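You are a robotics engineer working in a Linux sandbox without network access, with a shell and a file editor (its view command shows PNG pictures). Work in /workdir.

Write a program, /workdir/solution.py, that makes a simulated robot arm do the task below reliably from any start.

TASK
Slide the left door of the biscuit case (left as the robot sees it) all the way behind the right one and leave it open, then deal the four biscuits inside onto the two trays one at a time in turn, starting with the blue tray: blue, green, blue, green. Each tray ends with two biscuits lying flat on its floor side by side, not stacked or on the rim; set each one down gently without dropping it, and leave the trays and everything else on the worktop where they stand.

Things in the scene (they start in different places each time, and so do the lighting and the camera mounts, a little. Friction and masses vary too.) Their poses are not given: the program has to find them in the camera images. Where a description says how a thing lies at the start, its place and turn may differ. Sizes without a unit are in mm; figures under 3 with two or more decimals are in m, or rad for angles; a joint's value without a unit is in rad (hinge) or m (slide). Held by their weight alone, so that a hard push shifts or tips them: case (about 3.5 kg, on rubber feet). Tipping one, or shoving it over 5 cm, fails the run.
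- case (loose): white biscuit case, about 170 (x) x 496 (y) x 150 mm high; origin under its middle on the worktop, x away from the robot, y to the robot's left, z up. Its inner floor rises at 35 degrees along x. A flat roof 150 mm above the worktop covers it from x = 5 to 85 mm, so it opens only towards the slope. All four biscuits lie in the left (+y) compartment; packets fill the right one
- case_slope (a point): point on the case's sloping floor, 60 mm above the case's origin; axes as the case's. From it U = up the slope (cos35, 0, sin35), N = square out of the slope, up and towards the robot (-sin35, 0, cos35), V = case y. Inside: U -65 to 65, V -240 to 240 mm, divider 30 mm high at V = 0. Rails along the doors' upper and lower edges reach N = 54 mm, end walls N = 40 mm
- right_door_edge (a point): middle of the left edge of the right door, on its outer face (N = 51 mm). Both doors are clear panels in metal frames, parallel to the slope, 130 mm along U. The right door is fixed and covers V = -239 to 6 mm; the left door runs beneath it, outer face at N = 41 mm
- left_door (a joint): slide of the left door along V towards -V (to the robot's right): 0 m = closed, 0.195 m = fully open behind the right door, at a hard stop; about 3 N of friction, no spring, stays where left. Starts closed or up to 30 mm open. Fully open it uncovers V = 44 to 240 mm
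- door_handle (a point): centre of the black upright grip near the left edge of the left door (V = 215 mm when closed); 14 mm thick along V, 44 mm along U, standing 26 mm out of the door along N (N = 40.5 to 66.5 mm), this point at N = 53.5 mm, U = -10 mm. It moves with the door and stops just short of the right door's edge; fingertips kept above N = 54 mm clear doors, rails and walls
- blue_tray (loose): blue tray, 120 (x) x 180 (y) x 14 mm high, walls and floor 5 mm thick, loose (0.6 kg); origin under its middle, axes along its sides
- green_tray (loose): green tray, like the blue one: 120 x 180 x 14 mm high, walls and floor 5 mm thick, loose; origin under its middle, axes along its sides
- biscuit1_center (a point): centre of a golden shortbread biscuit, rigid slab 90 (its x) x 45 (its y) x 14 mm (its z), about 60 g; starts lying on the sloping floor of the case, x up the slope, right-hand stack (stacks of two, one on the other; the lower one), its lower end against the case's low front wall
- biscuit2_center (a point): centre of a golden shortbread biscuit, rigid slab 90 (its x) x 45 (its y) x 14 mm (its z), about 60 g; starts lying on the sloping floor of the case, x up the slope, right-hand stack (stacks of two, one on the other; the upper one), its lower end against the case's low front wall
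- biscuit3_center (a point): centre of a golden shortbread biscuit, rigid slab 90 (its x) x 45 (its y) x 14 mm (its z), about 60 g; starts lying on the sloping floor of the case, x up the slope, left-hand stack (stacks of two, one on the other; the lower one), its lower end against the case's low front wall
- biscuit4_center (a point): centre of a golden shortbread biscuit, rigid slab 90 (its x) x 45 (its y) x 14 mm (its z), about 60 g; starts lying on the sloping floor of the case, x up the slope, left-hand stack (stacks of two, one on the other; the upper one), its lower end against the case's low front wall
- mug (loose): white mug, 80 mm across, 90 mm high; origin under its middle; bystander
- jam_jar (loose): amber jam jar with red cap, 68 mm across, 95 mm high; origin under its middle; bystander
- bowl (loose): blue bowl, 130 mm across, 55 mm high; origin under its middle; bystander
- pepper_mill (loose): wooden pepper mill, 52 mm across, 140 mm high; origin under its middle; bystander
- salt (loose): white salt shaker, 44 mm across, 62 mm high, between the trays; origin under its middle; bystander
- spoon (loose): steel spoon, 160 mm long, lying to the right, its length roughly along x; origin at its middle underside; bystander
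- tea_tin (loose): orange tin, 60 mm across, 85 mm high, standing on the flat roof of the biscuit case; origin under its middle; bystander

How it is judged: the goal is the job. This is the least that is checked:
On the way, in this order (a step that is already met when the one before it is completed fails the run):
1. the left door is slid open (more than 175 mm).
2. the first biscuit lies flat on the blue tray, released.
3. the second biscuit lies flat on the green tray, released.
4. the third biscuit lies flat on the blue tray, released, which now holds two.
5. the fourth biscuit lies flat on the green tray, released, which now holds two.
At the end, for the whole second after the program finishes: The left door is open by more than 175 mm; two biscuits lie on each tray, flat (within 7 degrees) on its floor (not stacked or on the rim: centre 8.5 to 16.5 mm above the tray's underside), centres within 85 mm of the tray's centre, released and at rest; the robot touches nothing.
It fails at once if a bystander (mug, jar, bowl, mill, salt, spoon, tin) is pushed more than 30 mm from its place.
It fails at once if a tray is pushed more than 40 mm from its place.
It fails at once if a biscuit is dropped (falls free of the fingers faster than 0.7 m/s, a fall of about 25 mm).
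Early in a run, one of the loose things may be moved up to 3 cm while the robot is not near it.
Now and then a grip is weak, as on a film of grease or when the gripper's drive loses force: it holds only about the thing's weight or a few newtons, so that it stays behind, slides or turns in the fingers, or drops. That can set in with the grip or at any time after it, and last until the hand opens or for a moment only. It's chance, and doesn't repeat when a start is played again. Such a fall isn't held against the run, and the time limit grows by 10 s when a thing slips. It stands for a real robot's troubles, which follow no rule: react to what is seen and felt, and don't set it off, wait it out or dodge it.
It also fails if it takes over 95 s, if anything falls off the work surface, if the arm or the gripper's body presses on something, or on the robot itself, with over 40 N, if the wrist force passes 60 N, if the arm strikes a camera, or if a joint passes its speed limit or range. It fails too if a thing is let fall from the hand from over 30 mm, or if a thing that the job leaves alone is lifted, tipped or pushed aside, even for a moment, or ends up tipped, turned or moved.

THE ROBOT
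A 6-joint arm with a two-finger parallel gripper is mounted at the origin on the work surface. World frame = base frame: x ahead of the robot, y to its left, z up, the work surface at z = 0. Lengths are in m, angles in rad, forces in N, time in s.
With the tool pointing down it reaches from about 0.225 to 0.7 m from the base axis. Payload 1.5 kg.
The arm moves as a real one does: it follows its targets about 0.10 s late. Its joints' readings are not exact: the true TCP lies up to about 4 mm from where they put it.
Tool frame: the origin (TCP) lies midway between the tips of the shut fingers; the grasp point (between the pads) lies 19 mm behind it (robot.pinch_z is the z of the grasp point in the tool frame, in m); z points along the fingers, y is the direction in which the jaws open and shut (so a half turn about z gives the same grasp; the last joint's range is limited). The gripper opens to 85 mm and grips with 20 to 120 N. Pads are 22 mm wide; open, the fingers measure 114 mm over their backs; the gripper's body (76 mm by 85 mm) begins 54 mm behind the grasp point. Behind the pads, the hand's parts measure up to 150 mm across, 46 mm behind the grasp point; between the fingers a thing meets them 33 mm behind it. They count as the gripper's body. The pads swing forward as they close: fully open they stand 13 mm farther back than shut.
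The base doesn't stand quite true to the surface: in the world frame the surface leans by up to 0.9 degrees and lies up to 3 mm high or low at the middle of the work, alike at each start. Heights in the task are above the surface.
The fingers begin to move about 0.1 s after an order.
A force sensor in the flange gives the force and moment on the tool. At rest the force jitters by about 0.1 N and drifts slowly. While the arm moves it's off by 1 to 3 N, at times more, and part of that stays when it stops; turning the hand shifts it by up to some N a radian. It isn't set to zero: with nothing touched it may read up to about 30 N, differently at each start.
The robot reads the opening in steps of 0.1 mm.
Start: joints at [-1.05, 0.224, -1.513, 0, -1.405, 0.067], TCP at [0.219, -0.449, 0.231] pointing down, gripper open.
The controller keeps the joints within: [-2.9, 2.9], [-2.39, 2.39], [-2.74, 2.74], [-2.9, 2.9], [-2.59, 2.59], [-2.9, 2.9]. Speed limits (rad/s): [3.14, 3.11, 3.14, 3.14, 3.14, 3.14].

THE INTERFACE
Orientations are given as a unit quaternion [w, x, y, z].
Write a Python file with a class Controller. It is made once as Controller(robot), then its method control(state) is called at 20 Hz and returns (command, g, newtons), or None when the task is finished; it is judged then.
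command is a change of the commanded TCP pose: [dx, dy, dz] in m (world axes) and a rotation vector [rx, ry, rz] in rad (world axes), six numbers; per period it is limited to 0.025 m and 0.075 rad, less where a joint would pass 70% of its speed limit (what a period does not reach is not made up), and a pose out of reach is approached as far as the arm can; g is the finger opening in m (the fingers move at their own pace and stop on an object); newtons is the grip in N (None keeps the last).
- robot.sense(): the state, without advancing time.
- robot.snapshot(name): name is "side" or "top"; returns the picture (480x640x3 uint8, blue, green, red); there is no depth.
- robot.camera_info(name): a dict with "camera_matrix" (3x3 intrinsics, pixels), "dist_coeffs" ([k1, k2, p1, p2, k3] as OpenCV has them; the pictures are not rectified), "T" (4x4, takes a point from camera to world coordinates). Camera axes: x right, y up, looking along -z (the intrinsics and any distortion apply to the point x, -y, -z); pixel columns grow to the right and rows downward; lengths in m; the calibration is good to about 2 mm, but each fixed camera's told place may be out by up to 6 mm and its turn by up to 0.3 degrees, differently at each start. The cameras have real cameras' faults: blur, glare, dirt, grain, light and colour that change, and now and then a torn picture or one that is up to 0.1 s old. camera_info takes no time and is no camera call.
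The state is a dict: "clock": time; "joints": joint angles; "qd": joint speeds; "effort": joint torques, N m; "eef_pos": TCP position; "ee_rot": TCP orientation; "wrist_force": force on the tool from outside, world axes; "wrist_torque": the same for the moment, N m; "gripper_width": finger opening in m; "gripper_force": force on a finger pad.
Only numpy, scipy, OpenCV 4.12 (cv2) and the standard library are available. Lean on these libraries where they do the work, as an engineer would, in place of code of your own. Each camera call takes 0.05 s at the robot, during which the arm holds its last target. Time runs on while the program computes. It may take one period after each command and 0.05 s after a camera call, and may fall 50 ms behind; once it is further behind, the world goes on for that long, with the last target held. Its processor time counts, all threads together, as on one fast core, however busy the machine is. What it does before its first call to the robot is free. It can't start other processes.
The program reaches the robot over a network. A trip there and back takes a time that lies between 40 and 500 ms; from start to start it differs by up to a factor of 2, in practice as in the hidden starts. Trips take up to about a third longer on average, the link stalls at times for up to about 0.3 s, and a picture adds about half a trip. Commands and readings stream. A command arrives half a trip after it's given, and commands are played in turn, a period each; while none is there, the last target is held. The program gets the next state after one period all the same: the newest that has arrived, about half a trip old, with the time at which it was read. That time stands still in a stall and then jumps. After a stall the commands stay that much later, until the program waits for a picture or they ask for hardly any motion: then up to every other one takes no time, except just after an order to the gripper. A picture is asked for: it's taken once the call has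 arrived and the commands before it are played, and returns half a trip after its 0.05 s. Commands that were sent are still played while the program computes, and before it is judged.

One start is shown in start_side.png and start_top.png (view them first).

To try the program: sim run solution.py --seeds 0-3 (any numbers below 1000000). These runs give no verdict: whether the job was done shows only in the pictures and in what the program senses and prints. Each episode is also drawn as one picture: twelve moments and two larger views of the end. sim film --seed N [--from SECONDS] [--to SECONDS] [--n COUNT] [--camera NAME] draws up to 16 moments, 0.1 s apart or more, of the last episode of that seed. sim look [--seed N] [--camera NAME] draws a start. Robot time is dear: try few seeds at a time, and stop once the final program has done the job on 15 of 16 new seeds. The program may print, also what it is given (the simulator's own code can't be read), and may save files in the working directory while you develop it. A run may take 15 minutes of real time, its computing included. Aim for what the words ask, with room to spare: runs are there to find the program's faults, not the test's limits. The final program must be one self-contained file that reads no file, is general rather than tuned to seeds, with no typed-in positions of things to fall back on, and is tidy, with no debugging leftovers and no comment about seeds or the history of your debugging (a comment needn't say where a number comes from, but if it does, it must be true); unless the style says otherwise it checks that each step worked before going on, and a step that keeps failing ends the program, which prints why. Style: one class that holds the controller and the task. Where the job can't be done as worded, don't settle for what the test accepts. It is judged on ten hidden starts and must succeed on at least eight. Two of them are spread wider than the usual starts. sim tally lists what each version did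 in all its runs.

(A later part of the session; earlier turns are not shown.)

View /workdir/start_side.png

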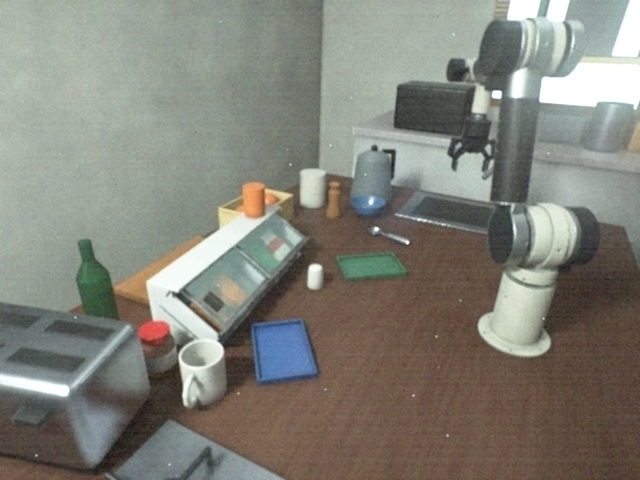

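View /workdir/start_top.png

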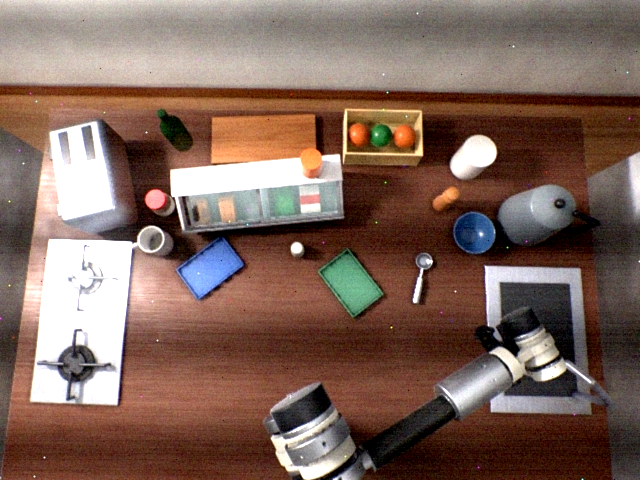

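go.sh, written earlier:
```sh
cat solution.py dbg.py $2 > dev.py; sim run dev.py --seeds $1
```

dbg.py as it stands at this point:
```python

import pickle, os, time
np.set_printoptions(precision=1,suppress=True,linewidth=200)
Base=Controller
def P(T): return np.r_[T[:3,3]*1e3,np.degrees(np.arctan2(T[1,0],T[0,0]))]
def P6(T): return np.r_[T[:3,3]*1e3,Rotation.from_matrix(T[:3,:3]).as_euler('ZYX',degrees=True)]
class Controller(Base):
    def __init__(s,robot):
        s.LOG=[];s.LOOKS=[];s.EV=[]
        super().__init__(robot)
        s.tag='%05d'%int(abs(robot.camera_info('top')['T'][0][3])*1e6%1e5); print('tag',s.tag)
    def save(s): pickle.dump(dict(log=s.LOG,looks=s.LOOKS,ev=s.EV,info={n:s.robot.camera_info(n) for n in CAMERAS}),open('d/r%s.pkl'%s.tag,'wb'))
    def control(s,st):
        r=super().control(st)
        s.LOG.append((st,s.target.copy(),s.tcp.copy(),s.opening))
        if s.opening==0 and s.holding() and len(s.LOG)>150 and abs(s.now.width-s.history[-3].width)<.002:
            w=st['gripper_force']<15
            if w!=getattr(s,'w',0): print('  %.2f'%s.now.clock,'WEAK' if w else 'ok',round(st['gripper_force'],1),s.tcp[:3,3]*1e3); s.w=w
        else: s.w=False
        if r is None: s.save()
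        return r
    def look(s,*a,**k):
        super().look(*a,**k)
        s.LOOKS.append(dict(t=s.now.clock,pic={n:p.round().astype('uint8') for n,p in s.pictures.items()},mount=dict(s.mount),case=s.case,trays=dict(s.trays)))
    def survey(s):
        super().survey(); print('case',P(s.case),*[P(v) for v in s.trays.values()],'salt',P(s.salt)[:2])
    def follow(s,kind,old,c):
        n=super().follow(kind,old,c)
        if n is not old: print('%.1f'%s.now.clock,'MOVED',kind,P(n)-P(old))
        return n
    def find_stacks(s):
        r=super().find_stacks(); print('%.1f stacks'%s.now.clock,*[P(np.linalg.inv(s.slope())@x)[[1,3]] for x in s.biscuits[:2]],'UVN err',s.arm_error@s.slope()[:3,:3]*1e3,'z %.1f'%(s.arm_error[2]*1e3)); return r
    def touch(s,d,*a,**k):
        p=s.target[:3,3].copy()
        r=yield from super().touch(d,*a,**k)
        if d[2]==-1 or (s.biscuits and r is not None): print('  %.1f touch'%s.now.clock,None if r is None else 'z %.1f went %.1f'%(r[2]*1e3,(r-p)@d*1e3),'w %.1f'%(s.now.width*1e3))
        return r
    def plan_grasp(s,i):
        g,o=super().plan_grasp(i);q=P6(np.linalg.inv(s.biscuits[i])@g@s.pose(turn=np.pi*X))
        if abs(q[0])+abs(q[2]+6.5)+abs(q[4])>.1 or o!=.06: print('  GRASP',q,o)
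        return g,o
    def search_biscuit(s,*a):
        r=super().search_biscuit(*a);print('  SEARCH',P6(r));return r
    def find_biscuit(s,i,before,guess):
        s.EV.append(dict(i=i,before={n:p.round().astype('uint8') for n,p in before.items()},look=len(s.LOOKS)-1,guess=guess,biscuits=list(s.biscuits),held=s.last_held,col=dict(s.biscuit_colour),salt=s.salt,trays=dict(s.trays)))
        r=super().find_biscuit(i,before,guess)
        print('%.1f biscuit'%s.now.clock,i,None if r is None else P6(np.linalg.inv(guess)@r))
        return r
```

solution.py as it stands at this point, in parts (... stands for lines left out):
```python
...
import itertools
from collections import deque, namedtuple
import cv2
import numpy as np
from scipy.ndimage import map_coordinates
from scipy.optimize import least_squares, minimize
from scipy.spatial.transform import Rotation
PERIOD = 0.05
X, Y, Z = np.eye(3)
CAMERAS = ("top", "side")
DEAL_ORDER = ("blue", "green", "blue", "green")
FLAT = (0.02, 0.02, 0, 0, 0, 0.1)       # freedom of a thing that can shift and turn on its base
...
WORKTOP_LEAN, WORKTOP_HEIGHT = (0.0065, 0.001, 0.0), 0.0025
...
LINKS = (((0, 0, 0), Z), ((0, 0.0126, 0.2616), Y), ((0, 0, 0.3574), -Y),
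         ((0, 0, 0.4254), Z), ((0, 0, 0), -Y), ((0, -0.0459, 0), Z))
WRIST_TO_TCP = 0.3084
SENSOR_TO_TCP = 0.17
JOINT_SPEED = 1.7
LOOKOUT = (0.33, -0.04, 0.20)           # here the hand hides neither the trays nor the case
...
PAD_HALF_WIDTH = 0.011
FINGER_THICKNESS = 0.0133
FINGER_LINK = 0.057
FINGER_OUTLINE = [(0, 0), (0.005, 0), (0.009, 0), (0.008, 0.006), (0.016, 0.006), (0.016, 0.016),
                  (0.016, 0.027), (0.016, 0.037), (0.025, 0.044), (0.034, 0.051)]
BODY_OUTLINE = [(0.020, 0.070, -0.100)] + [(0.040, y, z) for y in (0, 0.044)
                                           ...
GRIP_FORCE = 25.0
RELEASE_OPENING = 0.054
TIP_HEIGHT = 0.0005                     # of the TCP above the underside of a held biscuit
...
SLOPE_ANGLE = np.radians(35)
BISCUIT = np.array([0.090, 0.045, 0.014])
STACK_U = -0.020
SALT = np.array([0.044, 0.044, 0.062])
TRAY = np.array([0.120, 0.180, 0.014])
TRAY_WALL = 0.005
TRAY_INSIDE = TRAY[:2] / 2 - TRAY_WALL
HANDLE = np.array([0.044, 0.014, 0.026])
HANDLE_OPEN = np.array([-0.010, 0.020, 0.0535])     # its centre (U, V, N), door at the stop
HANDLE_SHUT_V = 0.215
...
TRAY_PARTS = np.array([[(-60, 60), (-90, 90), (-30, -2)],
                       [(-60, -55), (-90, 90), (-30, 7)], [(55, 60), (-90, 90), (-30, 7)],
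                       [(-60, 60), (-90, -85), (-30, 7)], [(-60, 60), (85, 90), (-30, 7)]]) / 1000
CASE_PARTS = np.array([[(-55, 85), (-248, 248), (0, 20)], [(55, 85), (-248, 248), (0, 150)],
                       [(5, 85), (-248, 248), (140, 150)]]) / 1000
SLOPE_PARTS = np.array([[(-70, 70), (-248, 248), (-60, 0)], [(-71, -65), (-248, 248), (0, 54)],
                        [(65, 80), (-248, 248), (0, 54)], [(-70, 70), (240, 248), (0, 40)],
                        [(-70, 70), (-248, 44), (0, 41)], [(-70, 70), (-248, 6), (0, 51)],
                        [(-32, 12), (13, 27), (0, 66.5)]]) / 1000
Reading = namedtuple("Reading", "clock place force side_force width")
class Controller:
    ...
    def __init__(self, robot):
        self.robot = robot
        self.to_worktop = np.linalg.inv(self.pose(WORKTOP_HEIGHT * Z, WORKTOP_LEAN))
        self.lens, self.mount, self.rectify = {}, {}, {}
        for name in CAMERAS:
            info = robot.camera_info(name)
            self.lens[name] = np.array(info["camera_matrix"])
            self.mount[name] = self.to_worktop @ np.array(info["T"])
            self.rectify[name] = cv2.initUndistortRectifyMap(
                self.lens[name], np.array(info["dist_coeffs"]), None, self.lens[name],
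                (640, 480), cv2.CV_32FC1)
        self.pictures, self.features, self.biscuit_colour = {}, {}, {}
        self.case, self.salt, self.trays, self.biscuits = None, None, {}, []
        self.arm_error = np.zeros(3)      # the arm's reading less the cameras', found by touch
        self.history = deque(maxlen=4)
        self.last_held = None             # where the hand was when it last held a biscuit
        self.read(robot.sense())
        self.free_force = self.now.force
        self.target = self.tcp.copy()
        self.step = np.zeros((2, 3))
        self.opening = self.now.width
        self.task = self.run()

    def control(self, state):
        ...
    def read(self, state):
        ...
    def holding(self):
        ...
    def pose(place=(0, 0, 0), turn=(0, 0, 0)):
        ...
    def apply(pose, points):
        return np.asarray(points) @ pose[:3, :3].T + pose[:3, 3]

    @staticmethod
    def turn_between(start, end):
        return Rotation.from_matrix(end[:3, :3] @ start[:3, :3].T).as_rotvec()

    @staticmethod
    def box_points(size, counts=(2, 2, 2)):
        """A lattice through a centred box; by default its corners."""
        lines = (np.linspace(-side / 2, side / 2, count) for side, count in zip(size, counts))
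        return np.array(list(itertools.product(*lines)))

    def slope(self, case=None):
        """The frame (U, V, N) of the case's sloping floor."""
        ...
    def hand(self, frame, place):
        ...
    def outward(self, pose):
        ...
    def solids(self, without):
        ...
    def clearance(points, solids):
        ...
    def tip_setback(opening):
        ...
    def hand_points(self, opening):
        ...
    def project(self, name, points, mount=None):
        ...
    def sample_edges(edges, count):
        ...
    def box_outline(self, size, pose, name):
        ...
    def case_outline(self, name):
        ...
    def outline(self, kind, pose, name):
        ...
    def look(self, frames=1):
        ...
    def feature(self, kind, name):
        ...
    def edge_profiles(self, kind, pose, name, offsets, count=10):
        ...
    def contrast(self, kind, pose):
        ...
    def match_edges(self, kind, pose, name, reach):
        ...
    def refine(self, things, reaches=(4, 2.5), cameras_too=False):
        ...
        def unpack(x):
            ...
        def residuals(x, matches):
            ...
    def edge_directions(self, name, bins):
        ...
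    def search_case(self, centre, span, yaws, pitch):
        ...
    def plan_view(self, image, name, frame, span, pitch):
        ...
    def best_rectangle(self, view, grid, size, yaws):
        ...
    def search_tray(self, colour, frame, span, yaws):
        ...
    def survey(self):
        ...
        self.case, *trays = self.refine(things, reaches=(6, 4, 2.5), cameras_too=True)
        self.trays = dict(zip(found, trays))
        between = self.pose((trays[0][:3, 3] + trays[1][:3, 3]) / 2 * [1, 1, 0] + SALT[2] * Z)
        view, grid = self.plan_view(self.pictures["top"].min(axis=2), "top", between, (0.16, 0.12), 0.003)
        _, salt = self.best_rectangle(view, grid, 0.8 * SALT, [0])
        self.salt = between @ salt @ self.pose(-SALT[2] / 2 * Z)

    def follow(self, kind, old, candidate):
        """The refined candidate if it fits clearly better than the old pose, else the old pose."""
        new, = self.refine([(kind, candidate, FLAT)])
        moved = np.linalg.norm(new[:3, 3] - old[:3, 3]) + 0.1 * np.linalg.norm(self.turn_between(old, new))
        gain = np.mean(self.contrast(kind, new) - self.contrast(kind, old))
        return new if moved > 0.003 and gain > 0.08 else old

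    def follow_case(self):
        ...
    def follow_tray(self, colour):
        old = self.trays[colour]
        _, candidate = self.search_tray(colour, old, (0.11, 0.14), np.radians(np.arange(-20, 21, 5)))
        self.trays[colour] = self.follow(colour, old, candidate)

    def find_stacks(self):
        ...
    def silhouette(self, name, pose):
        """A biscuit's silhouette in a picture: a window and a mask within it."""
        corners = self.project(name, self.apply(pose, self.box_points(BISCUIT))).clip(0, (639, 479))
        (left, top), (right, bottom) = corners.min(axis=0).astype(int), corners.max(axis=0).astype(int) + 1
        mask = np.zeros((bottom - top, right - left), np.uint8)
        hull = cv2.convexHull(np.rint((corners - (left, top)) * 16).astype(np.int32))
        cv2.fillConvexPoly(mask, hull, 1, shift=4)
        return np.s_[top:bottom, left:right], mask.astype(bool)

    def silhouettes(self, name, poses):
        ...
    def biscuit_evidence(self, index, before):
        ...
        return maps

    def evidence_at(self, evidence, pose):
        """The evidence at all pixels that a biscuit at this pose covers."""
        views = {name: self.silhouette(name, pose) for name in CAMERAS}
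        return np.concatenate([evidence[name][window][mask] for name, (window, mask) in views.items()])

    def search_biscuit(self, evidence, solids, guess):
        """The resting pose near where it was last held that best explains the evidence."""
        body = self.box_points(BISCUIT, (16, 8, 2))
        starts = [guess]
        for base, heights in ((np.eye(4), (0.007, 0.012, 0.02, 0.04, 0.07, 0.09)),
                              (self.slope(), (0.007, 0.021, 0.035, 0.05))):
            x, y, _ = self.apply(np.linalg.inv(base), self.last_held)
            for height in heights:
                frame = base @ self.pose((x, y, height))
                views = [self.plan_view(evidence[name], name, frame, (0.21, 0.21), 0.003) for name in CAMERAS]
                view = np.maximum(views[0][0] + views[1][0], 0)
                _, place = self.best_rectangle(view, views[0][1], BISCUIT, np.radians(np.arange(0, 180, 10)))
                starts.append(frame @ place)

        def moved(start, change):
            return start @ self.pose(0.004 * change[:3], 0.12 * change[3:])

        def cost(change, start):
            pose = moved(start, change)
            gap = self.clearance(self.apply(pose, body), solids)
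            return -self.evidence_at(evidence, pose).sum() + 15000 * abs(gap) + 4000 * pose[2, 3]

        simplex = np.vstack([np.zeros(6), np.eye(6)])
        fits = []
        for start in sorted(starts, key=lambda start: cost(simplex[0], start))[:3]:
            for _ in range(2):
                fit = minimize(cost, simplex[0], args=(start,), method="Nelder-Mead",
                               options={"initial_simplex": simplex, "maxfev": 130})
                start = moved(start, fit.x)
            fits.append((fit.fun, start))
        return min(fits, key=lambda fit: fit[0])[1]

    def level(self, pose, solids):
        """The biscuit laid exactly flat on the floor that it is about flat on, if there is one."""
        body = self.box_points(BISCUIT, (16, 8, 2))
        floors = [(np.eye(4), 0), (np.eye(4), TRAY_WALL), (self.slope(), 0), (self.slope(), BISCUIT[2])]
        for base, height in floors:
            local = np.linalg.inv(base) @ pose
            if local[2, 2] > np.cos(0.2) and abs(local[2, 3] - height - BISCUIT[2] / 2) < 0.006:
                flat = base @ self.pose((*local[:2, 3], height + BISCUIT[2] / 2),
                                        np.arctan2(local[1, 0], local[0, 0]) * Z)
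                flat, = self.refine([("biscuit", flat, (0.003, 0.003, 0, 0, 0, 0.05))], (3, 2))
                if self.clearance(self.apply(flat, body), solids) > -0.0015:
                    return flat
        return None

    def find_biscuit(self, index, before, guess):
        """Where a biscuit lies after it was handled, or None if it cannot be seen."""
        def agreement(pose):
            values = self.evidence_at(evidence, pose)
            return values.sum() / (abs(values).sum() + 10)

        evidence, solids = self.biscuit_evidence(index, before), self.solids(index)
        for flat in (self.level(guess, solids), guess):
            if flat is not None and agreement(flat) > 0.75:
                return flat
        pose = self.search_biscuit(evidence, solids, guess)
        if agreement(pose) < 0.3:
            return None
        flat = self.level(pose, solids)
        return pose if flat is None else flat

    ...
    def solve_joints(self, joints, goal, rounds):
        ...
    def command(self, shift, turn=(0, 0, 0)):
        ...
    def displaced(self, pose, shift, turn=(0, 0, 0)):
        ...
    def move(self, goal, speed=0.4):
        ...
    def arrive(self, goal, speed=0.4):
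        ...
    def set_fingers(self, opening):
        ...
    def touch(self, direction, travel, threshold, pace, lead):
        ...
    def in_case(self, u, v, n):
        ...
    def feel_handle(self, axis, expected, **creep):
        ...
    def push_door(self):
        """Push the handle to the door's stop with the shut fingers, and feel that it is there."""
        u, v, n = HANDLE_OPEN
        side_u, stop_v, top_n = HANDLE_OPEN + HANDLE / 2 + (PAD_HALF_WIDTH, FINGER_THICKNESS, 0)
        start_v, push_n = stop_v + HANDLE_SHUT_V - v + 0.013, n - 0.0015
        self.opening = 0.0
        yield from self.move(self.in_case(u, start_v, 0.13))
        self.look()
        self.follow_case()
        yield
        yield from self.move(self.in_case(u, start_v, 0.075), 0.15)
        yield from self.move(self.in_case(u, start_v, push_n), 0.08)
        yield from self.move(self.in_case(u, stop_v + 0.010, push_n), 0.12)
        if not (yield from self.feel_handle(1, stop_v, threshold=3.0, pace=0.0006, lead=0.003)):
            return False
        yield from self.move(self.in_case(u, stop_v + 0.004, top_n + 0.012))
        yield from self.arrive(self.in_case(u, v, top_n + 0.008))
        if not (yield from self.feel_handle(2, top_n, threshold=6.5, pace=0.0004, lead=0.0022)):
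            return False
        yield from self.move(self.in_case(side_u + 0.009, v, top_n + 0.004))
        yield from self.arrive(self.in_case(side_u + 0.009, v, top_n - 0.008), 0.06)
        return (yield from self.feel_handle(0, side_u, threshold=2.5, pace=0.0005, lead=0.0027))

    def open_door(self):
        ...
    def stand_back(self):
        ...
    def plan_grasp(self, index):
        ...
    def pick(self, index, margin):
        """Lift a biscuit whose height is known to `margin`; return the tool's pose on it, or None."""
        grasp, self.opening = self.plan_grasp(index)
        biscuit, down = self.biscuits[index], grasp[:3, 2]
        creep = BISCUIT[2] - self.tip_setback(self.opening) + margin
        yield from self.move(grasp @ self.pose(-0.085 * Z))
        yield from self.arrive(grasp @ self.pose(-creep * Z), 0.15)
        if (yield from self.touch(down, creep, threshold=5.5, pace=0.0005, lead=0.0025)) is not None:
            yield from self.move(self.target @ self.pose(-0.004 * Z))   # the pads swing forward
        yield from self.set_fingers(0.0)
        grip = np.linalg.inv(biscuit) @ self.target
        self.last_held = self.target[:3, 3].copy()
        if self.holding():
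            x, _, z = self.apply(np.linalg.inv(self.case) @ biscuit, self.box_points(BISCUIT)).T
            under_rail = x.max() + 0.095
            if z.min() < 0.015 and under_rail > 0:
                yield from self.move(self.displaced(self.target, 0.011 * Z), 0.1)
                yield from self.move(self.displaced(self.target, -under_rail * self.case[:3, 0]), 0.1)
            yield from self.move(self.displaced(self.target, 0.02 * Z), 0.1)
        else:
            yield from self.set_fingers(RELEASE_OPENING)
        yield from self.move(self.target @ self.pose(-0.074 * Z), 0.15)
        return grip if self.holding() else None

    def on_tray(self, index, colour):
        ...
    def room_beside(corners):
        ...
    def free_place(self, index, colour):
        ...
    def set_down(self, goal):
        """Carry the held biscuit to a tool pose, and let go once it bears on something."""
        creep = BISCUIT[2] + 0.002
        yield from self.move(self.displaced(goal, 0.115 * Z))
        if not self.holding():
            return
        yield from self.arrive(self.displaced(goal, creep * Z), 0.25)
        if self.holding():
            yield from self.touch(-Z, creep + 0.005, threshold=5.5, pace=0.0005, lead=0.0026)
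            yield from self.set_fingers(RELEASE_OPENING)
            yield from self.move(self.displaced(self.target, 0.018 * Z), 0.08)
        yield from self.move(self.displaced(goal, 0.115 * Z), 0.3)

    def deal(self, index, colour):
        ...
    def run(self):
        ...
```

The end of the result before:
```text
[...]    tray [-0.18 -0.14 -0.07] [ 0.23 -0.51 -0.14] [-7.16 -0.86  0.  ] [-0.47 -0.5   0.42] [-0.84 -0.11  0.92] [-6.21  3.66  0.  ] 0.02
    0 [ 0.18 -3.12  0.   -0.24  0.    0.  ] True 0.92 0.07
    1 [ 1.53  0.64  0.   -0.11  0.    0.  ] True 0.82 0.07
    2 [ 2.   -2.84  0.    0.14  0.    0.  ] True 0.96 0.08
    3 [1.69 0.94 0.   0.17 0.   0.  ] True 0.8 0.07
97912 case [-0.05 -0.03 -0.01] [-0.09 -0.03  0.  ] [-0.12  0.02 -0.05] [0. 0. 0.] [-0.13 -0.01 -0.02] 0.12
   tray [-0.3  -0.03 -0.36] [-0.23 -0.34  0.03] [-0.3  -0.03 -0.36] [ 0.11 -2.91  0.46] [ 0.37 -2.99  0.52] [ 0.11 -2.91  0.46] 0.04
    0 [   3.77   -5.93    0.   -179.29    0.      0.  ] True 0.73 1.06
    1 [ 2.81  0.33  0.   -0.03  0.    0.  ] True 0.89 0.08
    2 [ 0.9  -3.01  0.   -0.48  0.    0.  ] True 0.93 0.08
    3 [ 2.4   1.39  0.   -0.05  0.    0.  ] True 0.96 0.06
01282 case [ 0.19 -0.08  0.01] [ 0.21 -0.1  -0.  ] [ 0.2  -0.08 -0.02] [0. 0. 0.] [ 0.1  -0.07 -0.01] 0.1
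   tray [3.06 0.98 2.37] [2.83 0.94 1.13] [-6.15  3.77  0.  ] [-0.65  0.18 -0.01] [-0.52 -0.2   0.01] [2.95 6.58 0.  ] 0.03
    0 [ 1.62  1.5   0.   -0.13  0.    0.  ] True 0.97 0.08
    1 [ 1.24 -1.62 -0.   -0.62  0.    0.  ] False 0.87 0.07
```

```bash
cd /workdir; python3 - <<'E'
s=open('solution.py').read()
def rep(a,b):
    global s
    assert a in s,a
    s=s.replace(a,b)
a=s.index("    def search_biscuit");b=s.index("    def level(")
s=s[:a]+'''    def misfit(self, pose, evidence, solids):
        """Low for a biscuit that covers the evidence, rests on something and lies low."""
        gap = self.clearance(self.apply(pose, self.biscuit_body), solids)
        return -self.evidence_at(evidence, pose).sum() + 15000 * abs(gap) + 4000 * pose[2, 3]

    def fit_biscuit(self, start, evidence, solids):
        def moved(change):
            return start @ self.pose(0.004 * change[:3], 0.12 * change[3:])

        simplex = np.vstack([np.zeros(6), np.eye(6)])
        for _ in range(2):
            fit = minimize(lambda change: self.misfit(moved(change), evidence, solids), simplex[0],
                           method="Nelder-Mead", options={"initial_simplex": simplex, "maxfev": 120})
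            start = moved(fit.x)
        return start

    def search_biscuit(self, evidence, solids):
        """The three likeliest poses of a fallen biscuit, around where it was last held."""
        starts, yaws = [], np.radians(np.arange(0, 180, 10))
        for base, heights in ((np.eye(4), (0.007, 0.012, 0.02, 0.04, 0.07, 0.09)),
                              (self.slope(), (0.007, 0.021, 0.035, 0.05))):
            x, y, _ = self.apply(np.linalg.inv(base), self.last_held)
            for height in heights:
                frame = base @ self.pose((x, y, height))
                (top, grid), (side, _) = (self.plan_view(evidence[name], name, frame, (0.21, 0.21), 0.003)
                                          for name in CAMERAS)
                starts.append(frame @ self.best_rectangle(np.maximum(top + side, 0), grid, BISCUIT, yaws)[1])
        return sorted(starts, key=lambda start: self.misfit(start, evidence, solids))[:3]

'''+s[b:]
rep('''        body = self.box_points(BISCUIT, (16, 8, 2))
        floors''','''        floors''')
rep("self.apply(flat, body)","self.apply(flat, self.biscuit_body)")
rep("        self.arm_error = np.zeros(3)      #","        self.biscuit_body = self.box_points(BISCUIT, (16, 8, 2))\n        self.biscuit_corners = self.box_points(BISCUIT, (2, 2, 2))\n        self.arm_error = np.zeros(3)      #")
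s=s.replace("self.box_points(BISCUIT)","self.biscuit_corners")
rep('''counts=(2, 2, 2)):
        """A lattice through a centred box; by default its corners."""''','''counts):
        """A lattice through a centred box."""''')
rep('''        for flat in (self.level(guess, solids), guess):
            if flat is not None and agreement(flat) > 0.75:
                return flat
        pose = self.search_biscuit(evidence, solids, guess)
        if agreement(pose) < 0.3:
''','''        pose = self.fit_biscuit(guess, evidence, solids)
        if agreement(pose) < 0.75:
            fits = [self.fit_biscuit(start, evidence, solids) for start in self.search_biscuit(evidence, solids)]
            pose = min([pose] + fits, key=lambda fit: self.misfit(fit, evidence, solids))
        if agreement(pose) < 0.3:
''')
rep("+ 0.1 * np.linalg.norm(self.turn_between(old, new))","+ 0.05 * np.linalg.norm(self.turn_between(old, new))")
rep("moved > 0.003 and gain > 0.08","moved > 0.005 and gain > 0.02")
open('solution.py','w').write(s)
s=open('dbg.py').read()
rep("print('  SEARCH',P6(r))","print('  SEARCH',P6(r[0]))")
open('dbg.py','w').write(s)
E
OMP_NUM_THREADS=1 python3 t1.py | tail -n +11 | grep -v case
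```

```text
   tray [ 0.92 -0.61 -0.48] [ 0.93 -0.56 -0.4 ] [-0.03  7.21  0.  ] [-0.06 -0.01  0.52] [-0.18 -0.05  0.51] [-0.06 -0.01  0.52] 0.02
    0 [25.88  3.21  7.11 -3.62 -6.09 -4.83] False 0.95 0.21
    1 [-0.36 -2.93  0.    0.19  0.    0.  ] True 0.95 0.21
    2 [26.5   7.01  0.   -1.95  0.    0.  ] False 0.87 0.18
    3 [-0.01 -3.6   0.    0.08  0.    0.  ] True 0.92 0.23
   tray [-0.02  0.49 -1.84] [-0.12 -0.02  0.11] [-0.02  0.49 -1.84] [ 0.57 -0.59 -0.2 ] [ 0.5  -0.63 -0.07] [ 0.57 -0.59 -0.2 ] 0.03
    0 [ 1.07 -1.6   0.   -0.44  0.    0.  ] True 0.96 0.19
    1 [ 2.61 -0.06  0.    0.09  0.    0.  ] True 0.96 0.16
    2 [ 2.58 -1.86  0.    1.    0.    0.  ] True 0.96 0.15
    3 [ 2.12  1.03  0.   -0.41  0.    0.  ] True 0.98 0.15
   tray [-0.02 -0.86 -0.19] [-0.09 -0.91 -0.14] [-5.   5.2  0. ] [-1.79  1.4   0.34] [-1.64  1.32  0.42] [-1.12  7.12  0.  ] 0.03
    0 [-1.96 -1.59  0.    0.06  0.    0.  ] True 0.94 0.21
    1 [3.09 5.34 0.   0.32 0.   0.  ] True 0.74 0.21
    2 [-2.01 -2.64  0.    0.62  0.    0.  ] True 0.93 0.23
    3 [ 1.58  5.87  0.   -0.46  0.    0.  ] True 0.71 0.15
   tray [-0.04 -0.27  0.28] [ 0.05 -0.7   0.66] [-0.04 -0.27  0.28] [ 1.    1.72 -0.37] [ 0.44  1.46 -0.21] [-0.37  7.2   0.  ] 0.03
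    0 [ 1.63 -2.87  0.    1.78  0.    0.  ] True 0.95 0.22
    1 [22.53 -2.53  6.93 -4.25 -6.11 -3.89] False 0.87 0.19
    2 [ 1.38 -1.98  0.    1.35  0.    0.  ] True 0.95 0.2
    3 [26.37  1.32  6.63 -2.73 -7.19 -2.73] False 0.9 0.26
   tray [0.39 0.84 0.72] [0.29 0.85 0.98] [0.17 7.21 0.  ] [ 1.72 -1.86 -0.5 ] [ 1.42 -1.51 -0.41] [ 1.72 -1.86 -0.5 ] 0.03
    0 [29.15  1.06  6.39 -7.57 -7.01  1.95] False 0.88 0.21
    1 [ 4.1  -1.26  0.    0.31  0.    0.  ] True 0.84 0.25
    2 [32.16  8.84  7.08 -2.83 -6.36 -3.13] False 0.94 0.23
    3 [  2.91  -0.54   0.   179.09   0.     0.  ] True 0.67 1.04
   tray [-0.18 -0.14 -0.07] [ 0.23 -0.51 -0.14] [-0.18 -0.14 -0.07] [-0.47 -0.5   0.42] [-0.84 -0.11  0.92] [-6.21  3.66  0.  ] 0.03
    0 [ 0.23 -3.38  0.   -0.22  0.    0.  ] True 0.92 0.24
    1 [ 1.33  1.26  0.   -0.68  0.    0.  ] True 0.83 0.25
    2 [ 2.31 -3.19  0.    0.69  0.    0.  ] True 0.97 0.25
    3 [ 1.57  1.27  0.   -0.14  0.    0.  ] True 0.81 0.28
   tray [-0.3  -0.03 -0.36] [-0.23 -0.34  0.03] [-0.3  -0.03 -0.36] [ 0.11 -2.91  0.46] [ 0.37 -2.99  0.52] [ 0.11 -2.91  0.46] 0.03
    0 [   3.77   -5.94    0.   -179.3     0.      0.  ] True 0.73 1.2
    1 [3.91 3.67 0.   0.36 0.   0.  ] True 0.93 0.26
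    2 [ 1.6  -4.07  0.    2.35  0.    0.  ] True 0.93 0.24
    3 [2.99 2.26 0.   0.7  0.   0.  ] True 0.96 0.26
   tray [3.06 0.98 2.37] [2.83 0.94 1.13] [3.06 0.98 2.37] [-0.65  0.18 -0.01] [-0.52 -0.2   0.01] [-0.65  0.18 -0.01] 0.04
    0 [ 1.88  1.96  0.   -1.09  0.    0.  ] True 0.97 0.22
    1 [ 1.48 -1.59 -0.   -0.66  0.    0.  ] False 0.87 0.19
```

```bash
cd /workdir; python3 - <<'E'
s=open('solution.py').read()
a="        self.biscuit_body = self.box_points(BISCUIT, (16, 8, 2))\n"
assert a in s
s=s.replace(a,"""        self.biscuit_body = np.vstack([self.box_points(BISCUIT, counts)     # dense along the edges
                                       for counts in ((61, 2, 2), (2, 31, 2), (7, 4, 2))])
""")
open('solution.py','w').write(s)
E
OMP_NUM_THREADS=1 python3 t1.py | tail -n +11 | grep -v case | head -5; bash go.sh 0,1,4,7,8,9 | cut -c1-170
```

```text
   tray [ 0.92 -0.61 -0.48] [ 0.93 -0.56 -0.4 ] [-0.03  7.21  0.  ] [-0.06 -0.01  0.52] [-0.18 -0.05  0.51] [-0.06 -0.01  0.52] 0.01
    0 [24.76  3.62  6.85 -6.68 -4.01  0.35] False 0.95 0.17
    1 [-0.36 -2.93  0.    0.19  0.    0.  ] True 0.95 0.18
    2 [30.59  7.47  3.52 -4.77 -3.13 -5.67] False 0.92 0.18
    3 [-0.01 -3.6   0.    0.08  0.    0.  ] True 0.92 0.19
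seed 0: ran (70.58 s, 1.8 s of it while the program computed)
  peaks (forces smoothed over 0.04 s; joint_speed as a share of its limit): {'wrist_N': 36.69, 'joint_speed': 0.5}
  printed:
    tag 08272
    case [553.5 -96.6   0.  -16.4] [ 334.3 -294.1    7.     1.9] [342.  274.4   7.   19.8] salt [373.1 -60.8]
    16.1 stacks [104.9  -0.3] [185.4  -0.5] UVN err [ 2.1 -3.5 -1.2] z 0.2
      26.6 touch z 6.2 went 15.3 w 44.2
    29.5 biscuit 0 [ 3.1 -1.5  0.   0.6  0.   0. ]
      39.9 touch z 6.3 went 15.2 w 44.2
    42.9 biscuit 1 [-0.2 -4.3  0.  -1.6  0.   0. ]
      48.04 WEAK 9.1 [566.3   7.8  72.5]
      48.13 ok 31.6 [562.8  10.2  82.6]
      53.1 touch z 9.0 went 12.5 w 44.1
    55.9 biscuit 2 [ 1.  -0.9  0.  -0.5  0.   0. ]
      66.1 touch z 6.0 went 15.5 w 44.4
    69.0 biscuit 3 [-0.5 -2.3  0.   1.8  0.   0. ]
    The door is open and two biscuits lie on each tray.
seed 1: ran (66.49 s, 1.47 s of it while the program computed)
  peaks (forces smoothed over 0.04 s; joint_speed as a share of its limit): {'wrist_N': 30.88, 'joint_speed': 0.42}
  printed:
    tag 90889
    case [629.1  62.    0.    4.5] [ 361.  -248.4    7.   160.4] [372.3 324.    7.   12.8] salt [428.6  34.8]
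    15.5 stacks [97.9 -0.3] [183.4  -0. ] UVN err [ 2.4 -3.9 -1.8] z -0.1
      25.6 touch z 6.2 went 15.3 w 44.4
    28.3 biscuit 0 [3.3 0.7 0.  0.9 0.  0. ]
      37.6 touch z 6.0 went 15.5 w 44.4
    40.7 biscuit 1 [ 0.6 -2.1  0.  -0.   0.   0. ]
      50.5 touch z 6.0 went 15.5 w 44.4
    52.9 biscuit 2 [2.5 0.6 0.  0.2 0.  0. ]
      62.1 touch z 5.8 went 15.7 w 44.4
    65.0 biscuit 3 [ 0.7 -3.9  0.   0.6  0.   0. ]
    The door is open and two biscuits lie on each tray.
seed 4: ran (69.05 s, 1.22 s of it while the program computed)
  peaks (forces smoothed over 0.04 s; joint_speed as a share of its limit): {'wrist_N': 30.29, 'joint_speed': 0.5}
  printed:
    tag 91964
    case [641.4  -1.    0.    0.1] [ 454.4 -275.     7.    56.6] [400.2 232.    7.   61.2] salt [423.3  -9.5]
    15.2 stacks [100.7  -0.4] [189.5   0.5] UVN err [ 2.3 -1.9 -1.8] z -0.2
      25.3 touch z 6.1 went 15.4 w 44.2
    28.2 biscuit 0 [ 0.7 -1.5  0.   1.2  0.   0. ]
      38.5 touch z 6.1 went 15.4 w 44.2
    41.5 biscuit 1 [-1.1 -3.1  0.   0.2  0.   0. ]
      51.5 touch z 6.1 went 15.4 w 44.2
    54.4 biscuit 2 [ 0.5 -0.8  0.  -0.3  0.   0. ]
      64.6 touch z 5.9 went 15.6 w 44.2
    67.5 biscuit 3 [-0.6 -3.3  0.  -0.7  0.   0. ]
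    The door is open and two biscuits lie on each tray.
seed 7: ran (68.09 s, 1.19 s of it while the program computed)
  peaks (forces smoothed over 0.04 s; joint_speed as a share of its limit): {'wrist_N': 29.89, 'joint_speed': 0.51}
  printed:
    tag 87592
    case [651.   36.4   0.    2.7] [428.  237.    7.  168.5] [ 367.8 -209.4    7.    59.3] salt [480.9  -7.2]
    15.7 stacks [101.3  -0.7] [187.6   0.1] UVN err [-0.2 -2.9  0. ] z -0.1
      24.6 touch z 6.2 went 15.3 w 44.2
    27.2 biscuit 0 [ 1.3 -2.8  0.   1.5  0.   0. ]
      38.0 touch z 6.4 went 15.1 w 44.2
    41.0 biscuit 1 [-1.1 -5.   0.   0.6  0.   0. ]
      50.3 touch z 6.3 went 15.2 w 44.2
    53.1 biscuit 2 [ 1.1 -2.4  0.   1.5  0.   0. ]
      63.6 touch z 6.3 went 15.2 w 44.2
    66.5 biscuit 3 [-1.1 -4.   0.   0.3  0.   0. ]
    The door is open and two biscuits lie on each tray.
seed 8: ran (70.33 s, 1.82 s of it while the program computed)
  peaks (forces smoothed over 0.04 s; joint_speed as a share of its limit): {'wrist_N': 30.74, 'joint_speed': 0.5}
  printed:
    tag 22817
    case [614.6 149.    0.  -10.9] [ 379.4 -197.4    7.    55. ] [421.  276.4   7.  163. ] salt [351.2  81.5]
    15.7 stacks [101.2  -0.5] [183.5  -0.2] UVN err [ 2.2  3.2 -1. ] z 0.4
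      26.0 touch z 5.7 went 15.8 w 44.4
    29.0 biscuit 0 [-1.4 -3.9  0.   0.9  0.   0. ]
      38.5 touch z 5.7 went 15.8 w 44.2
    41.3 biscuit 1 [ 4.1 -1.5  0.  -0.6  0.   0. ]
      52.1 touch z 5.6 went 15.9 w 44.2
    55.0 biscuit 2 [-1.6 -3.2  0.   1.1  0.   0. ]
      65.0 touch z 5.8 went 15.7 w 44.2
    67.7 MOVED green [ 4.6 -1.9  0.   0.1]
      SEARCH [437.6 309.8  12.  160.    0.    0. ]
    68.1 biscuit 3 [  1.8  -0.8   0.  178.5   0.    0. ]
    The door is open and two biscuits lie on each tray.
seed 9: ran (70.54 s, 1.16 s of it while the program computed)
  peaks (forces smoothed over 0.04 s; joint_speed as a share of its limit): {'wrist_N': 36.42, 'joint_speed': 0.48}
  printed:
    tag 01282
    case [640.5   1.    0.    0.1] [ 351.9 -274.     7.   114.8] [404.9 275.8   7.   32.2] salt [446.4  -8.1]
    16.1 stacks [98.6  0.1] [186.    0.1] UVN err [-2.7 -6.2  1.9] z 0.0
      26.6 touch z 6.6 went 14.9 w 44.2
    29.7 biscuit 0 [ 1.6  2.   0.  -0.1  0.   0. ]
      39.7 touch z 6.4 went 15.1 w 44.2
    42.7 biscuit 1 [-1.2 -3.9  0.   1.8  0.   0. ]
      52.7 touch z 6.4 went 15.1 w 44.2
    55.8 biscuit 2 [1.2 2.4 0.  0.3 0.  0. ]
      66.0 touch z 6.2 went 15.3 w 44.2
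    69.0 biscuit 3 [-0.1 -3.8  0.   3.3  0.   0. ]
    The door is open and two biscuits lie on each tray.
seed 0 drawn, picture: /workdir/pics/film_34_0.png
seed 1 drawn, picture: /workdir/pics/film_34_1.png
seed 4 drawn, picture: /workdir/pics/film_34_4.png
seed 7 drawn, picture: /workdir/pics/film_34_7.png
seed 8 drawn, picture: /workdir/pics/film_34_8.png
seed 9 drawn, picture: /workdir/pics/film_34_9.png
6 run
```

```bash
cd /workdir; python3 - <<'E'
s=open('solution.py').read()
def rep(a,b):
    global s
    assert a in s,a
    s=s.replace(a,b)
rep('''    def follow(self, kind, old, candidate):
        """The refined candidate if it fits clearly better than the old pose, else the old pose."""''','''    def follow(self, kind, old, candidate, least=0.005):
        """The refined candidate if it is clearly elsewhere and fits better, else the old pose."""''')
rep("moved > 0.005 and","moved > least and")
rep('''        self.trays[colour] = self.follow(colour, old, candidate)
''','''        riders = [index for index in range(len(self.biscuits)) if self.on_tray(index, colour) is not None]
        self.trays[colour] = new = self.follow(colour, old, candidate, 0.012 if riders else 0.005)
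        for index in riders:
            self.biscuits[index] = new @ np.linalg.inv(old) @ self.biscuits[index]
''')
rep('''            yield from self.touch(-Z, creep + 0.005, threshold=5.5, pace=0.0005, lead=0.0026)
''','''            if (yield from self.touch(-Z, creep - 0.001, threshold=5.0, pace=0.0006, lead=0.0028)) is None:
                yield from self.touch(-Z, 0.006, threshold=3.5, pace=0.0002, lead=0.0014)
''')
rep("threshold=6.5, pace=0.0004, lead=0.0022","threshold=6.5, pace=0.00035, lead=0.002")
open('solution.py','w').write(s)
s=open('dbg.py').read()
rep("def follow(s,kind,old,c):","def follow(s,kind,old,*c):");rep("super().follow(kind,old,c)","super().follow(kind,old,*c)")
rep("if d[2]==-1 or (s.biscuits and r is not None)","if s.biscuits and r is not None")
open('dbg.py','w').write(s)
E
cat > pk.py <<'E'
import pickle,sys,numpy as np
from scipy.signal import find_peaks
for t in sys.argv[1:]:
    L=pickle.load(open('d/r%s.pkl'%t,'rb'))['log'];f=np.array([np.linalg.norm(l[0]['wrist_force']-L[0][0]['wrist_force']) for l in L])
    print(t,' '.join('%.0fs:%.0fN(z%.0f)'%(L[i][0]['clock'],f[i],L[i][2][2,3]*1e3) for i in find_peaks(f,9,distance=25)[0]))
E
python3 pk.py 08272 01282 87592
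cat > mis.py <<'E'
    def free_place(s,i,colour):
        g=s.true=super().free_place(i,colour)
        s.did=getattr(s,'did',set())
        if i in s.did: return g
        s.did.add(i);k=(int(s.tag)+i)%2;C=s.case
        plan={'91964':[C@s.pose((-.135,.0,.007),.5*Z)@s.pose((0,.08,0)),g@s.pose((.028,.01,.009),.3*Z),None],
              '87592':[s.pose(s.salt[:3,3]*[1,1,0]+[-.02,-.075,.007],.2*Z),None,s.slope()@s.pose((-.012,.11,.007),.15*Z)],
              '01282':[C@s.pose((-.125,.02,.007),1.4*Z),g@s.pose((0,.045,.009),.1*Z),None],
              '90889':[s.slope()@s.pose((-.025,.105,.048),.42*Y),None,g@s.pose((0,.02,.014),.2*Z)]}[s.tag]
        if plan[i] is None: return g
        print('  MISPLACE',P6(plan[i]));return plan[i]
    def set_down(s,goal):
        if goal[2,3]>.03:
            s.displaced=lambda p,sh,t=(0,0,0): Base.displaced(s,p,(-.1*goal[:3,2] if p is goal and sh[2]>.1 else sh),t)
        yield from super().set_down(goal)
        s.__dict__.pop('displaced',None)
    def fit_biscuit(s,start,e,so):
        return super().fit_biscuit(start,e,so)
    def deal(s,i,c):
        if i<3:
            fb=Controller.find_biscuit
            def f(i,b,g):
                r=fb(s,i,b,s.true)
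                if r is not None: print('    at',P6(r))
                return r
            s.find_biscuit=f
            yield from super().deal(i,c)
E
bash go.sh 1,4,7,9 mis.py | cut -c1-170
```

```text
08272 9s:13N(z98) 12s:38N(z109) 16s:11N(z200) 21s:21N(z61) 24s:12N(z66) 25s:10N(z17) 27s:26N(z6) 29s:12N(z168) 34s:17N(z61) 37s:13N(z119) 38s:12N(z19) 40s:31N(z6) 42s:13N(z146) 47s:25N(z49) 51s:11N(z82) 52s:10N(z18) 53s:22N(z9) 55s:12N(z161) 57s:9N(z155) 60s:17N(z50) 63s:13N(z77) 64s:12N(z19) 66s:30N(z6) 68s:13N(z159)
01282 9s:17N(z97) 11s:40N(z109) 20s:18N(z61) 27s:22N(z6) 34s:16N(z61) 40s:24N(z6) 47s:26N(z49) 53s:20N(z6) 60s:16N(z49) 66s:22N(z6)
87592 9s:14N(z99) 11s:30N(z109) 20s:20N(z61) 25s:17N(z6) 32s:16N(z61) 38s:31N(z6) 45s:20N(z49) 50s:16N(z6) 57s:16N(z49) 64s:22N(z6)
seed 1: ran (82.43 s, 3.03 s of it while the program computed)
  peaks (forces smoothed over 0.04 s; joint_speed as a share of its limit): {'wrist_N': 23.31, 'joint_speed': 0.49}
  printed:
    tag 90889
    case [629.1  62.    0.    4.5] [ 361.  -248.4    7.   160.4] [372.3 324.    7.   12.8] salt [428.6  34.8]
    15.5 stacks [97.8 -0.2] [183.3  -0. ] UVN err [ 2.4 -3.9 -1.7] z 0.0
      MISPLACE [573.1 163.   85.    4.5 -10.9  -0. ]
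      25.9 touch z 74.6 went 5.0 w 44.2
      SEARCH [544.7 147.6  70.  150.    0.    0. ]
    28.7 biscuit 0 [  44.2  486.4   60.6 -154.2   -5.2   -0.2]
        at [ 554.   161.3   72.6 -173.9   -5.2   -0.2]
    Biscuit 1 is not in its place on the blue tray.
      39.8 touch z 6.8 went -0.3 w 44.2
    42.5 biscuit 0 [ 3.8  0.6  0.  -0.7  0.   0. ]
        at [ 352.8 -282.8   12.   -20.4    0.     0. ]
      51.9 touch z 6.1 went 0.4 w 44.2
    54.9 biscuit 1 [ 0.8 -1.8  0.   0.9  0.   0. ]
        at [365.5 357.2  12.   13.7   0.    0. ]
      MISPLACE [ 380.  -195.2   26.    -8.2    0.     0. ]
    69.0 biscuit 2 [ 2.3 19.6  3.6  9.5  0.3 -4.9]
        at [ 382.  -196.4   15.6  -10.1    0.3   -4.9]
    Biscuit 3 is not in its place on the blue tray.
      GRASP [ 0.   0.  -1.5  0.   0.  -0. ] 0.06
      77.7 touch z 15.5 went 11.0 w 44.7
      SEARCH [ 373.4 -211.6   12.   170.     0.     0. ]
    80.1 biscuit 2 [  -1.2    0.2    0.  -177.1    0.     0. ]
        at [ 372.2 -213.4   12.   163.3    0.     0. ]
    The door is open and two biscuits lie on each tray.
seed 4: ran (84.04 s, 3.0 s of it while the program computed)
  peaks (forces smoothed over 0.04 s; joint_speed as a share of its limit): {'wrist_N': 23.57, 'joint_speed': 0.5}
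  printed:
    tag 91964
    case [641.4  -1.    0.    0.1] [ 454.4 -275.     7.    56.6] [400.2 232.    7.   61.2] salt [423.3  -9.5]
    15.5 stacks [99.8 -0.5] [189.9   0.7] UVN err [ 2.4 -1.9 -1.7] z -0.0
      MISPLACE [467.9  68.7   7.   28.8   0.    0. ]
      25.2 touch z 0.9 went 0.6 w 44.4
      SEARCH [468.   68.4   7.   30.    0.    0. ]
    27.7 biscuit 0 [300.1 143.   -5.  -29.    0.    0. ]
        at [470.7  73.9   7.   27.6   0.    0. ]
    Biscuit 1 is not in its place on the blue tray.
      38.9 touch z 6.5 went -0.0 w 44.4
    41.9 biscuit 0 [-2.1 -1.6  0.   1.6  0.   0. ]
        at [ 424.8 -258.    12.    58.2    0.     0. ]
      MISPLACE [373.6 278.6  21.   78.4   0.    0. ]
      52.1 touch z 14.9 went 0.6 w 44.2
    55.2 biscuit 1 [26.3  6.2  6.9 17.8 -6.8  1.7]
        at [376.  275.2  18.9  79.   -6.8   1.7]
    Biscuit 2 is not in its place on the green tray.
      64.9 touch z 9.1 went 12.4 w 44.4
      SEARCH [372.1 242.9  12.   60.    0.    0. ]
    67.8 biscuit 1 [ 0.9 -3.5  0.  -0.8  0.   0. ]
        at [372.4 248.4  12.   60.5   0.    0. ]
      79.5 touch z 6.2 went 0.3 w 44.4
    82.3 biscuit 2 [ 0.5 -0.9  0.   0.1  0.   0. ]
        at [ 486.6 -295.7   12.    56.6    0.     0. ]
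    The door is open and two biscuits lie on each tray.
seed 7: ran (82.13 s, 2.66 s of it while the program computed)
  peaks (forces smoothed over 0.04 s; joint_speed as a share of its limit): {'wrist_N': 23.02, 'joint_speed': 0.51}
  printed:
    tag 87592
    case [651.   36.4   0.    2.7] [428.  237.    7.  168.5] [ 367.8 -209.4    7.    59.3] salt [480.9  -7.2]
    15.8 stacks [101.3  -0.7] [187.6  -0.1] UVN err [-0.2 -2.9  0. ] z -0.1
      MISPLACE [460.9 -82.2   7.   11.5   0.    0. ]
      25.2 touch z 1.1 went 0.4 w 44.2
      SEARCH [461.1 -82.6   7.   10.    0.    0. ]
    27.6 biscuit 0 [  94.3 -273.3   -5.    21.6    0.     0. ]
        at [458.5 -84.7   7.   10.1   0.    0. ]
    Biscuit 1 is not in its place on the blue tray.
      GRASP [-12.    0.   -6.5   0.    0.   -0. ] 0.06
      37.8 touch z 6.4 went 0.1 w 44.5
    40.4 biscuit 0 [ 3.9 -2.1  0.   3.2  0.   0. ]
        at [424.3 199.1  12.   -8.3   0.    0. ]
      51.5 touch z 6.5 went 0.0 w 44.2
    54.4 biscuit 1 [-1.  -4.9  0.   0.7  0.   0. ]
        at [ 340.8 -194.5   12.    60.     0.     0. ]
      MISPLACE [632.1 145.7  58.9  13.1 -34.6  -6. ]
      64.4 touch z 54.3 went 0.2 w 44.2
      SEARCH [625.2 145.3  54.1  14.8 -34.4  -6.9]
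    67.0 biscuit 2 [216.4 -88.1  45.   23.7 -34.6  -5.4]
        at [629.6 142.7  57.   12.1 -34.6  -5.4]
    Biscuit 3 is not in its place on the blue tray.
      77.7 touch z 6.4 went 0.1 w 44.2
    80.5 biscuit 2 [-1.5 -2.2  0.  -0.9  0.   0. ]
        at [433.3 270.5  12.  -12.5   0.    0. ]
    The door is open and two biscuits lie on each tray.
seed 9: stopped at 23.33 s: the program stopped with an error, or used up its computing time (23.33 s, 0.62 s of it while the program computed)
  peaks (forces smoothed over 0.04 s; joint_speed as a share of its limit): {'wrist_N': 30.87, 'joint_speed': 0.38}
  printed:
    Traceback (most recent call last):
      File "/workdir/dev.py", line 839, in control
        r=super().control(st)
      File "/workdir/dev.py", line 107, in control
        next(self.task)
        ~~~~^^^^^^^^^^^
      File "/workdir/dev.py", line 824, in run
        yield from self.deal(index, colour)
      File "/workdir/dev.py", line 900, in deal
        yield from super().deal(i,c)
      File "/workdir/dev.py", line 802, in deal
        found = self.find_biscuit(index, before, guess)
      File "/workdir/dev.py", line 896, in f
        r=fb(s,i,b,s.true)
                   ^^^^^^
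    AttributeError: 'Controller' object has no attribute 'true'
    tag 01282
    case [640.5   1.    0.    0.1] [ 351.9 -274.     7.   114.8] [404.9 275.8   7.   32.2] salt [446.4  -8.1]
    16.3 stacks [98.7  0.3] [185.7  -0.2] UVN err [-2.8 -6.1  1.9] z -0.0
      20.81 WEAK 5.8 [615.8  99.4  60.9]
seed 1 drawn, picture: /workdir/pics/film_38_1.png
seed 4 drawn, picture: /workdir/pics/film_38_4.png
seed 7 drawn, picture: /workdir/pics/film_38_7.png
seed 9 drawn, picture: /workdir/pics/film_38_9.png
4 run
```

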